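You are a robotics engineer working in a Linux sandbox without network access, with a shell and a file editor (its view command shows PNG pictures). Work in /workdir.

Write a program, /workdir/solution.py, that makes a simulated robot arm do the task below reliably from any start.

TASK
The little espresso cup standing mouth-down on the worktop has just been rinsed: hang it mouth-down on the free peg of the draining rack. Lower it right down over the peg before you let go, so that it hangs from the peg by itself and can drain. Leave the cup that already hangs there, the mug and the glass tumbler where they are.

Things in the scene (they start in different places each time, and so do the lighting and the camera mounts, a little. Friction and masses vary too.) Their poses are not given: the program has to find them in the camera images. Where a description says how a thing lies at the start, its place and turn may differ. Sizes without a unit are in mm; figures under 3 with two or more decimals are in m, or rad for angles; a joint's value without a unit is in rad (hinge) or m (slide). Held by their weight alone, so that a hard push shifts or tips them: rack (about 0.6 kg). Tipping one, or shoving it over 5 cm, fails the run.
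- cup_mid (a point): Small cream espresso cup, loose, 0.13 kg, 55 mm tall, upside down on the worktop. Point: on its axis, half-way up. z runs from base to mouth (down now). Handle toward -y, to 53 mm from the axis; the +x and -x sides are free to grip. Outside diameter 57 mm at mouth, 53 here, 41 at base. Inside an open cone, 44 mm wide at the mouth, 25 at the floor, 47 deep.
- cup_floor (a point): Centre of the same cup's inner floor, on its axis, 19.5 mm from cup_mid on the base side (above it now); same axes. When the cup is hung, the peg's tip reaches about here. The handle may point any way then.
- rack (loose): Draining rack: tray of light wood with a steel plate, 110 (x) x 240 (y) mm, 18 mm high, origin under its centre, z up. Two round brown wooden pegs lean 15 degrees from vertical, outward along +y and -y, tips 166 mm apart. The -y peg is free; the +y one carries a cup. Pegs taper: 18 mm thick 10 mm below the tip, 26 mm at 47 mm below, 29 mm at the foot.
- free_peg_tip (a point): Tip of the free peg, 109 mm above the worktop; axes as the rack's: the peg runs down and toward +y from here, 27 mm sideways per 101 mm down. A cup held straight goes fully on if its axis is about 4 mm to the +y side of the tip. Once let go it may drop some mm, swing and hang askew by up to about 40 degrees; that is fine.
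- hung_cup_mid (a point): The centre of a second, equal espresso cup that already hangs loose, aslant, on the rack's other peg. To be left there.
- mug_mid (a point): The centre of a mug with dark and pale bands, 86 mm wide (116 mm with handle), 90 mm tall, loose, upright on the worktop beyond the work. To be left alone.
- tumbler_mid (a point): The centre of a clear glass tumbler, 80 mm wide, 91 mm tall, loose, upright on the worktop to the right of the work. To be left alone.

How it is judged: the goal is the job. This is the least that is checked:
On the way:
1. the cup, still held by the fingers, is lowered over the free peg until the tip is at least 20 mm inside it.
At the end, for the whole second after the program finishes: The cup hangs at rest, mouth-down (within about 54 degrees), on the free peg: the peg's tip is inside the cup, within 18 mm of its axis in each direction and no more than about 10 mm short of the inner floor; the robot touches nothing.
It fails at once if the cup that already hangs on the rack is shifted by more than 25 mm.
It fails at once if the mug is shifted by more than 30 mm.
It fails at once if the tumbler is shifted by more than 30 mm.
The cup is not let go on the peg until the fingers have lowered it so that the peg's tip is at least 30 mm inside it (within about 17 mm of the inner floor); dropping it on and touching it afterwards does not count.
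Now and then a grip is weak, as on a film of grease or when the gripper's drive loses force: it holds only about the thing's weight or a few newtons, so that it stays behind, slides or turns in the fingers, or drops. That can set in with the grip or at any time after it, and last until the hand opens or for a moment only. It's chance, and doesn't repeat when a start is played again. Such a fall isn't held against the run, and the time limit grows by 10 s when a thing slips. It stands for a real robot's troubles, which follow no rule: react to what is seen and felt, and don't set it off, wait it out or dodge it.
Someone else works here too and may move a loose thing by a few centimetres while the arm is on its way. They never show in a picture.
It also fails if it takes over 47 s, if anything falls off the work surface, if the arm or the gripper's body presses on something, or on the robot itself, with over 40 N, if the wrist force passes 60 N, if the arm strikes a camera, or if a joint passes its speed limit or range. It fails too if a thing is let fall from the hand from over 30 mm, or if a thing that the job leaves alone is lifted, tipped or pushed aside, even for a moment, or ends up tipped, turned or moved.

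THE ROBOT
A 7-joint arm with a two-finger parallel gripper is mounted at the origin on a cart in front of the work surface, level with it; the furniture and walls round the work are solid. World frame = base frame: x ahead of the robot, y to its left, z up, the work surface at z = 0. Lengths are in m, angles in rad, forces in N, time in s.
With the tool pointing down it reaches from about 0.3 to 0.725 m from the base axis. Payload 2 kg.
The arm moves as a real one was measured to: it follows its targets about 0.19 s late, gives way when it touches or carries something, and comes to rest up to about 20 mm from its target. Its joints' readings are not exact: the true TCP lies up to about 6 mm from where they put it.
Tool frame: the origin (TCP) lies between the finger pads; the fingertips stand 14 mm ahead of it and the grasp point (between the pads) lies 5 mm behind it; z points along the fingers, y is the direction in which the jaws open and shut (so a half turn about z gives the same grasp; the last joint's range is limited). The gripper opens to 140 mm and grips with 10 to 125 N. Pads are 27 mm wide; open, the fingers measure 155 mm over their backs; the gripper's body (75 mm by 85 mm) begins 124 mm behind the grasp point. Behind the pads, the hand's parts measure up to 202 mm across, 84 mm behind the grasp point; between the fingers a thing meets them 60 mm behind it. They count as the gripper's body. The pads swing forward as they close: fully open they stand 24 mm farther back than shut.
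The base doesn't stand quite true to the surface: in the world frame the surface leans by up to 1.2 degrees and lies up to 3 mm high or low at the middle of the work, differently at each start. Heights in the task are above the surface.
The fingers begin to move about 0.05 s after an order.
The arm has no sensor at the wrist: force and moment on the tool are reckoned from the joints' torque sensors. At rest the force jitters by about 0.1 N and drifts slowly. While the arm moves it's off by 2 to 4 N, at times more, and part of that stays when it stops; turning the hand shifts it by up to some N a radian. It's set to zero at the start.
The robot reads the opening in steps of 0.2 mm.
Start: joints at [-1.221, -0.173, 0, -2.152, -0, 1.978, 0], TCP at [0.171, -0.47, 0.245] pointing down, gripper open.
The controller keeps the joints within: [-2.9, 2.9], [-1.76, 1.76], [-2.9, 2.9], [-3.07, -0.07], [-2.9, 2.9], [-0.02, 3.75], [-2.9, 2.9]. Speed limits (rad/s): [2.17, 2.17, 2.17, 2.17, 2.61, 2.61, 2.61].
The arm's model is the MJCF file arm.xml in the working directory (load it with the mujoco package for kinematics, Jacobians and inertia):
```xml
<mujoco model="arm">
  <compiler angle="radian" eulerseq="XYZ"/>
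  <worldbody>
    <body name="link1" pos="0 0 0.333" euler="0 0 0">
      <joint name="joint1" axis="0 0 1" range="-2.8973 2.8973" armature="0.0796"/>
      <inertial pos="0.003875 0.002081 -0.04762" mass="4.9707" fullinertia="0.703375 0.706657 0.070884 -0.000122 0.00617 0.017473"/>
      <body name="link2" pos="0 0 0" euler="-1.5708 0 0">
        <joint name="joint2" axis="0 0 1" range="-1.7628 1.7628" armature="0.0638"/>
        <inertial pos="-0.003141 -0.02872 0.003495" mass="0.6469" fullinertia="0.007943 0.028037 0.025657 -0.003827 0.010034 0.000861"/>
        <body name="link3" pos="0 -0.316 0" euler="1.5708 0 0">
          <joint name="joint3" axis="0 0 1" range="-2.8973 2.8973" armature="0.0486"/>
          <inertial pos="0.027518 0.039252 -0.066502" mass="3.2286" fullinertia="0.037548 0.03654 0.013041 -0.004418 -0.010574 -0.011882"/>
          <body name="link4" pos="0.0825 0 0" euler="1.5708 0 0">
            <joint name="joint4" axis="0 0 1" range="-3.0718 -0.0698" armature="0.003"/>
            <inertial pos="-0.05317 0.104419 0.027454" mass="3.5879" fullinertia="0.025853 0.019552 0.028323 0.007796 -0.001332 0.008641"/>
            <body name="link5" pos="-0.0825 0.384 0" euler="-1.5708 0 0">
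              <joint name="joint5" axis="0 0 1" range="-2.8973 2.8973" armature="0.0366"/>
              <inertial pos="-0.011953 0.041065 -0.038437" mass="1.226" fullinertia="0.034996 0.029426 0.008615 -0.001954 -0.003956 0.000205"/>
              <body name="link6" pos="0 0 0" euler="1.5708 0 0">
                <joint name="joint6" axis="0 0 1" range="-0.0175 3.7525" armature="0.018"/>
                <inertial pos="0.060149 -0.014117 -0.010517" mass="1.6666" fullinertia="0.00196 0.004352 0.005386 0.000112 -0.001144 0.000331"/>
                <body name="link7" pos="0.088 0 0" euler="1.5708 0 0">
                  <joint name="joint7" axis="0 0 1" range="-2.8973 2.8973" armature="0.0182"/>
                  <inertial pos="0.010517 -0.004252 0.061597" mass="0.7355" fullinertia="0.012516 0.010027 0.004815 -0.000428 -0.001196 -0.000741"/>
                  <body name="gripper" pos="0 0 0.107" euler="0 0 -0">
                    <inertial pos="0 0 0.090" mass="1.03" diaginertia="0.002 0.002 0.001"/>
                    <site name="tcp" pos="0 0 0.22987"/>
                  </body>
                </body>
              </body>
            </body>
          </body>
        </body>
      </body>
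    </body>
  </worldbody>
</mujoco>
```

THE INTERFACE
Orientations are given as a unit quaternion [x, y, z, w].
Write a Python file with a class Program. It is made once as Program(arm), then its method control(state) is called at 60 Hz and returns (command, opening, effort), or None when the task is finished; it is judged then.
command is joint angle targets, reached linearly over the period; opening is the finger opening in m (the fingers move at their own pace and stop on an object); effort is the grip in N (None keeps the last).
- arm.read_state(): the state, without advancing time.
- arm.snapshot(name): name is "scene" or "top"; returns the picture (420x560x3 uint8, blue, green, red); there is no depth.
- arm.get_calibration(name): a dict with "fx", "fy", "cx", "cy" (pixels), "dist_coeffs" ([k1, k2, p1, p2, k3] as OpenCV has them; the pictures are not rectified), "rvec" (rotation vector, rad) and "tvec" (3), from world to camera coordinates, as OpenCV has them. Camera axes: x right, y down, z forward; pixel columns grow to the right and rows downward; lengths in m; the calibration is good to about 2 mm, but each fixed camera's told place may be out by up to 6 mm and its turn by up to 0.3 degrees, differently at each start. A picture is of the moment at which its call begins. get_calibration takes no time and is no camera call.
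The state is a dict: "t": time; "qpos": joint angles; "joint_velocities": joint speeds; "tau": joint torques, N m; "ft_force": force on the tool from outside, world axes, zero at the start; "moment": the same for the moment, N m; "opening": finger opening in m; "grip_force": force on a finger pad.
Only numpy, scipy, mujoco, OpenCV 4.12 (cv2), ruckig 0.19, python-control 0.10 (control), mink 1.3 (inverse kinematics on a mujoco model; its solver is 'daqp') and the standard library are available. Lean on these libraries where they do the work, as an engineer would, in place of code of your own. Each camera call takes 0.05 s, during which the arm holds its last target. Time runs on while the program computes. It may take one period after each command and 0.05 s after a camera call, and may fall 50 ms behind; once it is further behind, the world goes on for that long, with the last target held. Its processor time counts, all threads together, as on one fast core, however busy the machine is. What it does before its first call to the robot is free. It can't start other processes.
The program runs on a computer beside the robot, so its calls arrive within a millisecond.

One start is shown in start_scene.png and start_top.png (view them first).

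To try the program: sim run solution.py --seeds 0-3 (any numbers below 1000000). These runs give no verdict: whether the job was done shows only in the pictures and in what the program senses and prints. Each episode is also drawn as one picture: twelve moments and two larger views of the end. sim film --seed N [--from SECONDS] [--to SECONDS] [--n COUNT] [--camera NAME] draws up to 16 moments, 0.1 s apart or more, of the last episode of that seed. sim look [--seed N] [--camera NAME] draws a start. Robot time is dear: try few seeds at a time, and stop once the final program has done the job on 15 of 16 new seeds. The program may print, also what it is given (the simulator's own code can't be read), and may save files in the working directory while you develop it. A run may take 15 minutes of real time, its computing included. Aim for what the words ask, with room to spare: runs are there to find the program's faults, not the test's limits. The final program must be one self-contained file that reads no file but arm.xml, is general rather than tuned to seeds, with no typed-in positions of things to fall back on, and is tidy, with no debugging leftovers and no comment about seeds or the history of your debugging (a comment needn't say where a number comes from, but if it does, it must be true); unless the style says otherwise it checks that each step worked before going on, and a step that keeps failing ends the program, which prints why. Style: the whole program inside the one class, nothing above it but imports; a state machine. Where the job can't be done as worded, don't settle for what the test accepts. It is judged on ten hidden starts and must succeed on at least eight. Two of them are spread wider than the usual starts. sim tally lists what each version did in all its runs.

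View /workdir/start_scene.png

View /workdir/start_top.png

```bash
cd /workdir; ls -la; sim --help; sim run --help; sim look --help; sim film --help; nproc; python -V
```

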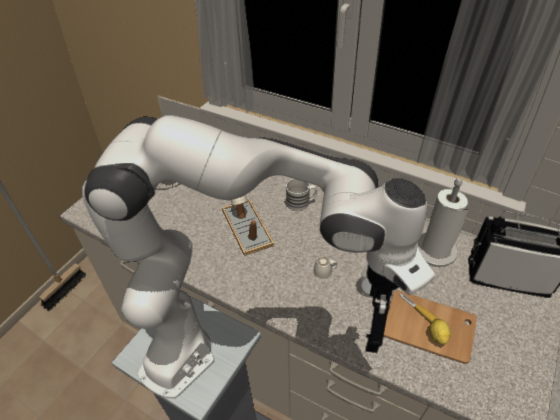

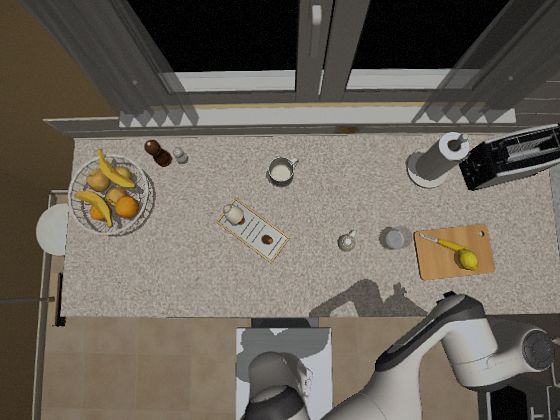

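```text
total 732
drwxr-xr-x  3 agent agent   4096 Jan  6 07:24 .
drwxr-xr-x 23 root  root    4096 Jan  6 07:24 ..
-rw-r--r--  1 agent agent   2537 Jan  1  1970 arm.xml
drwxr-xr-x  2 agent agent   4096 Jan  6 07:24 pics
-rw-r--r--  1 agent agent 311316 Jan  1  1970 start_scene.png
-rw-r--r--  1 agent agent 415087 Jan  1  1970 start_top.png
usage: sim [-h] {run,look,film,tally} ...

positional arguments:
  {run,look,film,tally}

options:
  -h, --help            show this help message and exit
usage: sim run [-h] [--seeds SEEDS] [--film] program

positional arguments:
  program

options:
  -h, --help     show this help message and exit
  --seeds SEEDS
  --film
usage: sim look [-h] [--seed SEED] [--camera CAMERA]

options:
  -h, --help       show this help message and exit
  --seed SEED
  --camera CAMERA
usage: sim film [-h] [--seed SEED] [--from START] [--to STOP] [--n N]
                [--camera CAMERA]

options:
  -h, --help       show this help message and exit
  --seed SEED
  --from START
  --to STOP
  --n N
  --camera CAMERA
4
Python 3.13.15
```

```bash
cd /workdir; ls pics; sim look --seed 1; sim look --seed 2 --camera top; ls pics; sim tally
mkdir -p dev data
cat > dev/grab.py <<'E'
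import numpy as np, pickle, os, time
class Program:
    def __init__(s, arm):
        s.arm=arm
        d={'cal':{n:arm.get_calibration(n) for n in('scene','top')}}
        d['img']={n:[arm.snapshot(n) for _ in range(2)] for n in('scene','top')}
        d['state']=arm.read_state()
        print(d['cal'],d['state'])
        n=len([f for f in os.listdir('data') if f.startswith('g')])
        pickle.dump(d,open('data/g%03d.pkl'%n,'wb'))
    def control(s,st): return None
E
sim run dev/grab.py --seeds 0-1; ls data pics
```

```text
picture: /workdir/pics/look_1.png
picture: /workdir/pics/look_2.png
look_1.png
look_2.png
no runs yet
seed 0: ran (1.5 s)
  peaks (forces smoothed over 0.04 s; joint_speed as a share of its limit): {'wrist_N': 0.04, 'joint_speed': 0.0}
  printed:
    {'scene': {'fx': 435.13492379947115, 'fy': 435.13492379947115, 'cx': 285.3676475206648, 'cy': 208.53950762398546, 'dist_coeffs': array([-0.13684928,  0.        ,  0.        ,  0.        ,  0.        ]), 'rvec': array([ 2.0766083 , -1.22628969,  0.46167897]), 'tvec': array([-0.27176784,  0.38450984,  1.22294895])}, 'top': {'fx': 400.6459451113592, 'fy': 400.6459451113592, 'cx': 278.55745814272456, 'cy': 212.3649263418383, 'dist_coeffs': array([-0.06008353,  0.        ,  0.        ,  0.        ,  0.        ]), 'rvec': array([ 2.13062938, -2.12669059,  0.17145658]), 'tvec': array([0.00873488, 0.55574427, 1.31480426])}} {'t': 0.2, 'qpos': array([-1.22099154e+00, -1.68360550e-01, -2.08884798e-06, -2.15198837e+00,
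           -6.43687335e-06,  1.97843630e+00, -5.69008056e-06]), 'joint_velocities': array([ 0.00066344, -0.00201779,  0.00121508, -0.00048005, -0.00075562,
            0.00033941,  0.00020133]), 'tau': array([ -0.06999385, -26.11063309,  -0.26822831,  24.42259562,
             0.63087346,   2.73676688,   0.05526414]), 'ft_force': array([-0.10234839, -0.03488079, -0.09586808]), 'moment': array([-0.00134019, -0.00123057,  0.00948435]), 'grip_force': 0.0, 'opening': 0.139986}
seed 1: ran (1.5 s)
  peaks (forces smoothed over 0.04 s; joint_speed as a share of its limit): {'wrist_N': 0.05, 'joint_speed': 0.0}
  printed:
    {'scene': {'fx': 435.13492379947115, 'fy': 435.13492379947115, 'cx': 285.3676475206648, 'cy': 208.53950762398546, 'dist_coeffs': array([-0.13684928,  0.        ,  0.        ,  0.        ,  0.        ]), 'rvec': array([ 2.1056895 , -1.20495277,  0.47362862]), 'tvec': array([-0.27713882,  0.41097774,  1.20831034])}, 'top': {'fx': 400.6459451113592, 'fy': 400.6459451113592, 'cx': 278.55745814272456, 'cy': 212.3649263418383, 'dist_coeffs': array([-0.06008353,  0.        ,  0.        ,  0.        ,  0.        ]), 'rvec': array([ 2.13750612, -2.17784594,  0.14649543]), 'tvec': array([0.00279644, 0.52319272, 1.32940313])}} {'t': 0.2, 'qpos': array([-1.22099428e+00, -1.68361992e-01, -1.69880300e-05, -2.15199383e+00,
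           -5.45397115e-07,  1.97843887e+00,  3.39908662e-06]), 'joint_velocities': array([-3.82245329e-04, -6.40813721e-05, -1.61231485e-04, -1.19860744e-03,
           -8.97187170e-05,  1.28901468e-03,  5.10400954e-04]), 'tau': array([ 4.10840186e-01, -2.63300626e+01,  4.09143306e-01,  2.44254872e+01,
            5.98651998e-01,  2.72647011e+00,  2.42526035e-02]), 'ft_force': array([-0.08905099, -0.01273862, -0.09248289]), 'moment': array([ 0.00288779, -0.00070587, -0.00132812]), 'grip_force': 0.0, 'opening': 0.139986}
2 run
data:
g000.pkl
g001.pkl

pics:
look_1.png
look_2.png
```

View /workdir/pics/look_1.png

View /workdir/pics/look_2.png

```bash
cd /workdir; cat > dev/v.py <<'E'
import pickle,cv2,numpy as np
d=pickle.load(open('data/g000.pkl','rb'))
for n,c in d['cal'].items():
    R=cv2.Rodrigues(c['rvec'])[0]; print(n,-R.T@c['tvec'],R[2])
a=d['img']['top'][0][140:300,190:430]; b=d['img']['scene'][0][160:320,190:430]
print(np.std(d['img']['top'][0].astype(float)-d['img']['top'][1])/1.414)
cv2.imwrite('pics/z.png',cv2.resize(np.vstack([a,b]),None,fx=5,fy=5,interpolation=cv2.INTER_CUBIC))
E
python dev/v.py
```

View /workdir/pics/z.png

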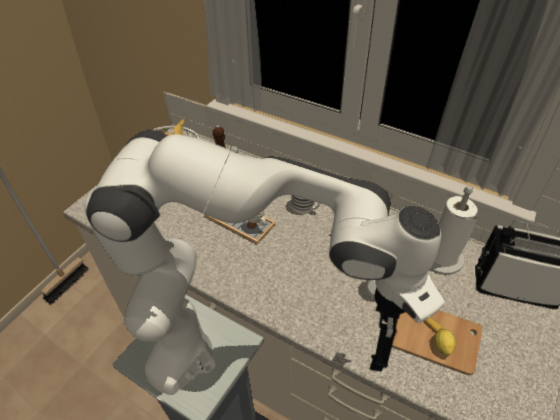

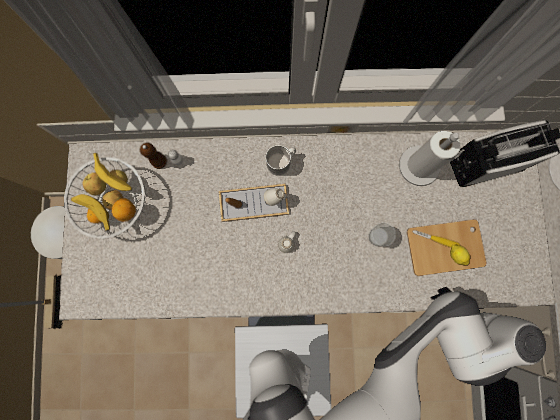

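```text
scene [-0.32040593 -0.52790686  1.15081574] [ 0.59378935  0.36217608 -0.71850031]
top [0.34787035 0.00361002 1.38564942] [ 0.12858169 -0.00777198 -0.99166846]
2.1390260916520125
```

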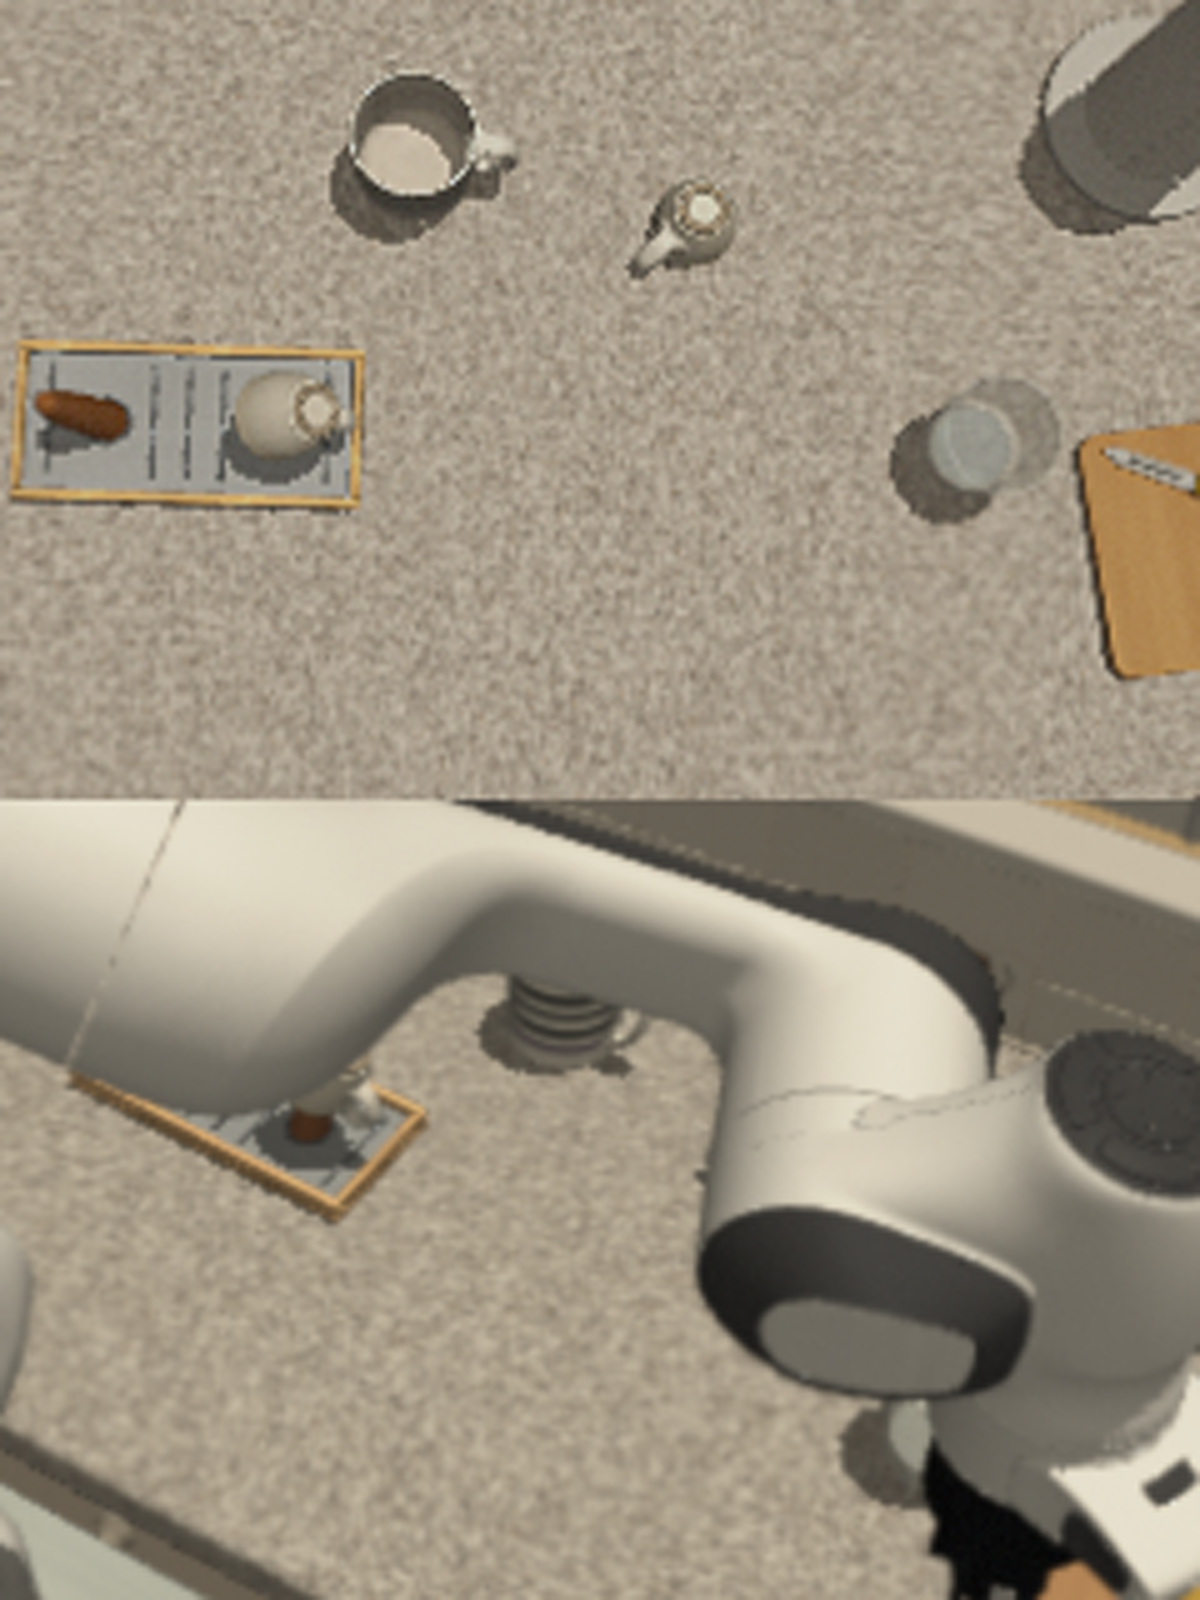

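```bash
cd /workdir; mkdir -p looks; for i in $(seq 0 39); do sim look --seed $i --camera top >/dev/null; mv pics/look_$i.png looks/top_$i.png; done
python - <<'E'
import cv2,numpy as np
for k in range(2):
    ims=[cv2.imread(f'looks/top_{i}.png')[120:330,150:450] for i in range(20*k,20*k+20)]
    cv2.imwrite(f'pics/m{k}.png',cv2.resize(np.vstack([np.hstack(ims[4*r:4*r+4]) for r in range(5)]),None,fx=1.5,fy=1.5,interpolation=cv2.INTER_CUBIC))
E
```

View /workdir/pics/m0.png

View /workdir/pics/m1.png

```text
mv: cannot stat 'pics/look_0.png': No such file or directory
[ WARN:0@0.028] global loadsave.cpp:275 findDecoder imread_('looks/top_0.png'): can't open/read file: check file path/integrity
Traceback (most recent call last):
  File "<stdin>", line 3, in <module>
TypeError: 'NoneType' object is not subscriptable
```

```text
The path /workdir/pics/m0.png does not exist. Please provide a valid path.
```

```text
The path /workdir/pics/m1.png does not exist. Please provide a valid path.
```

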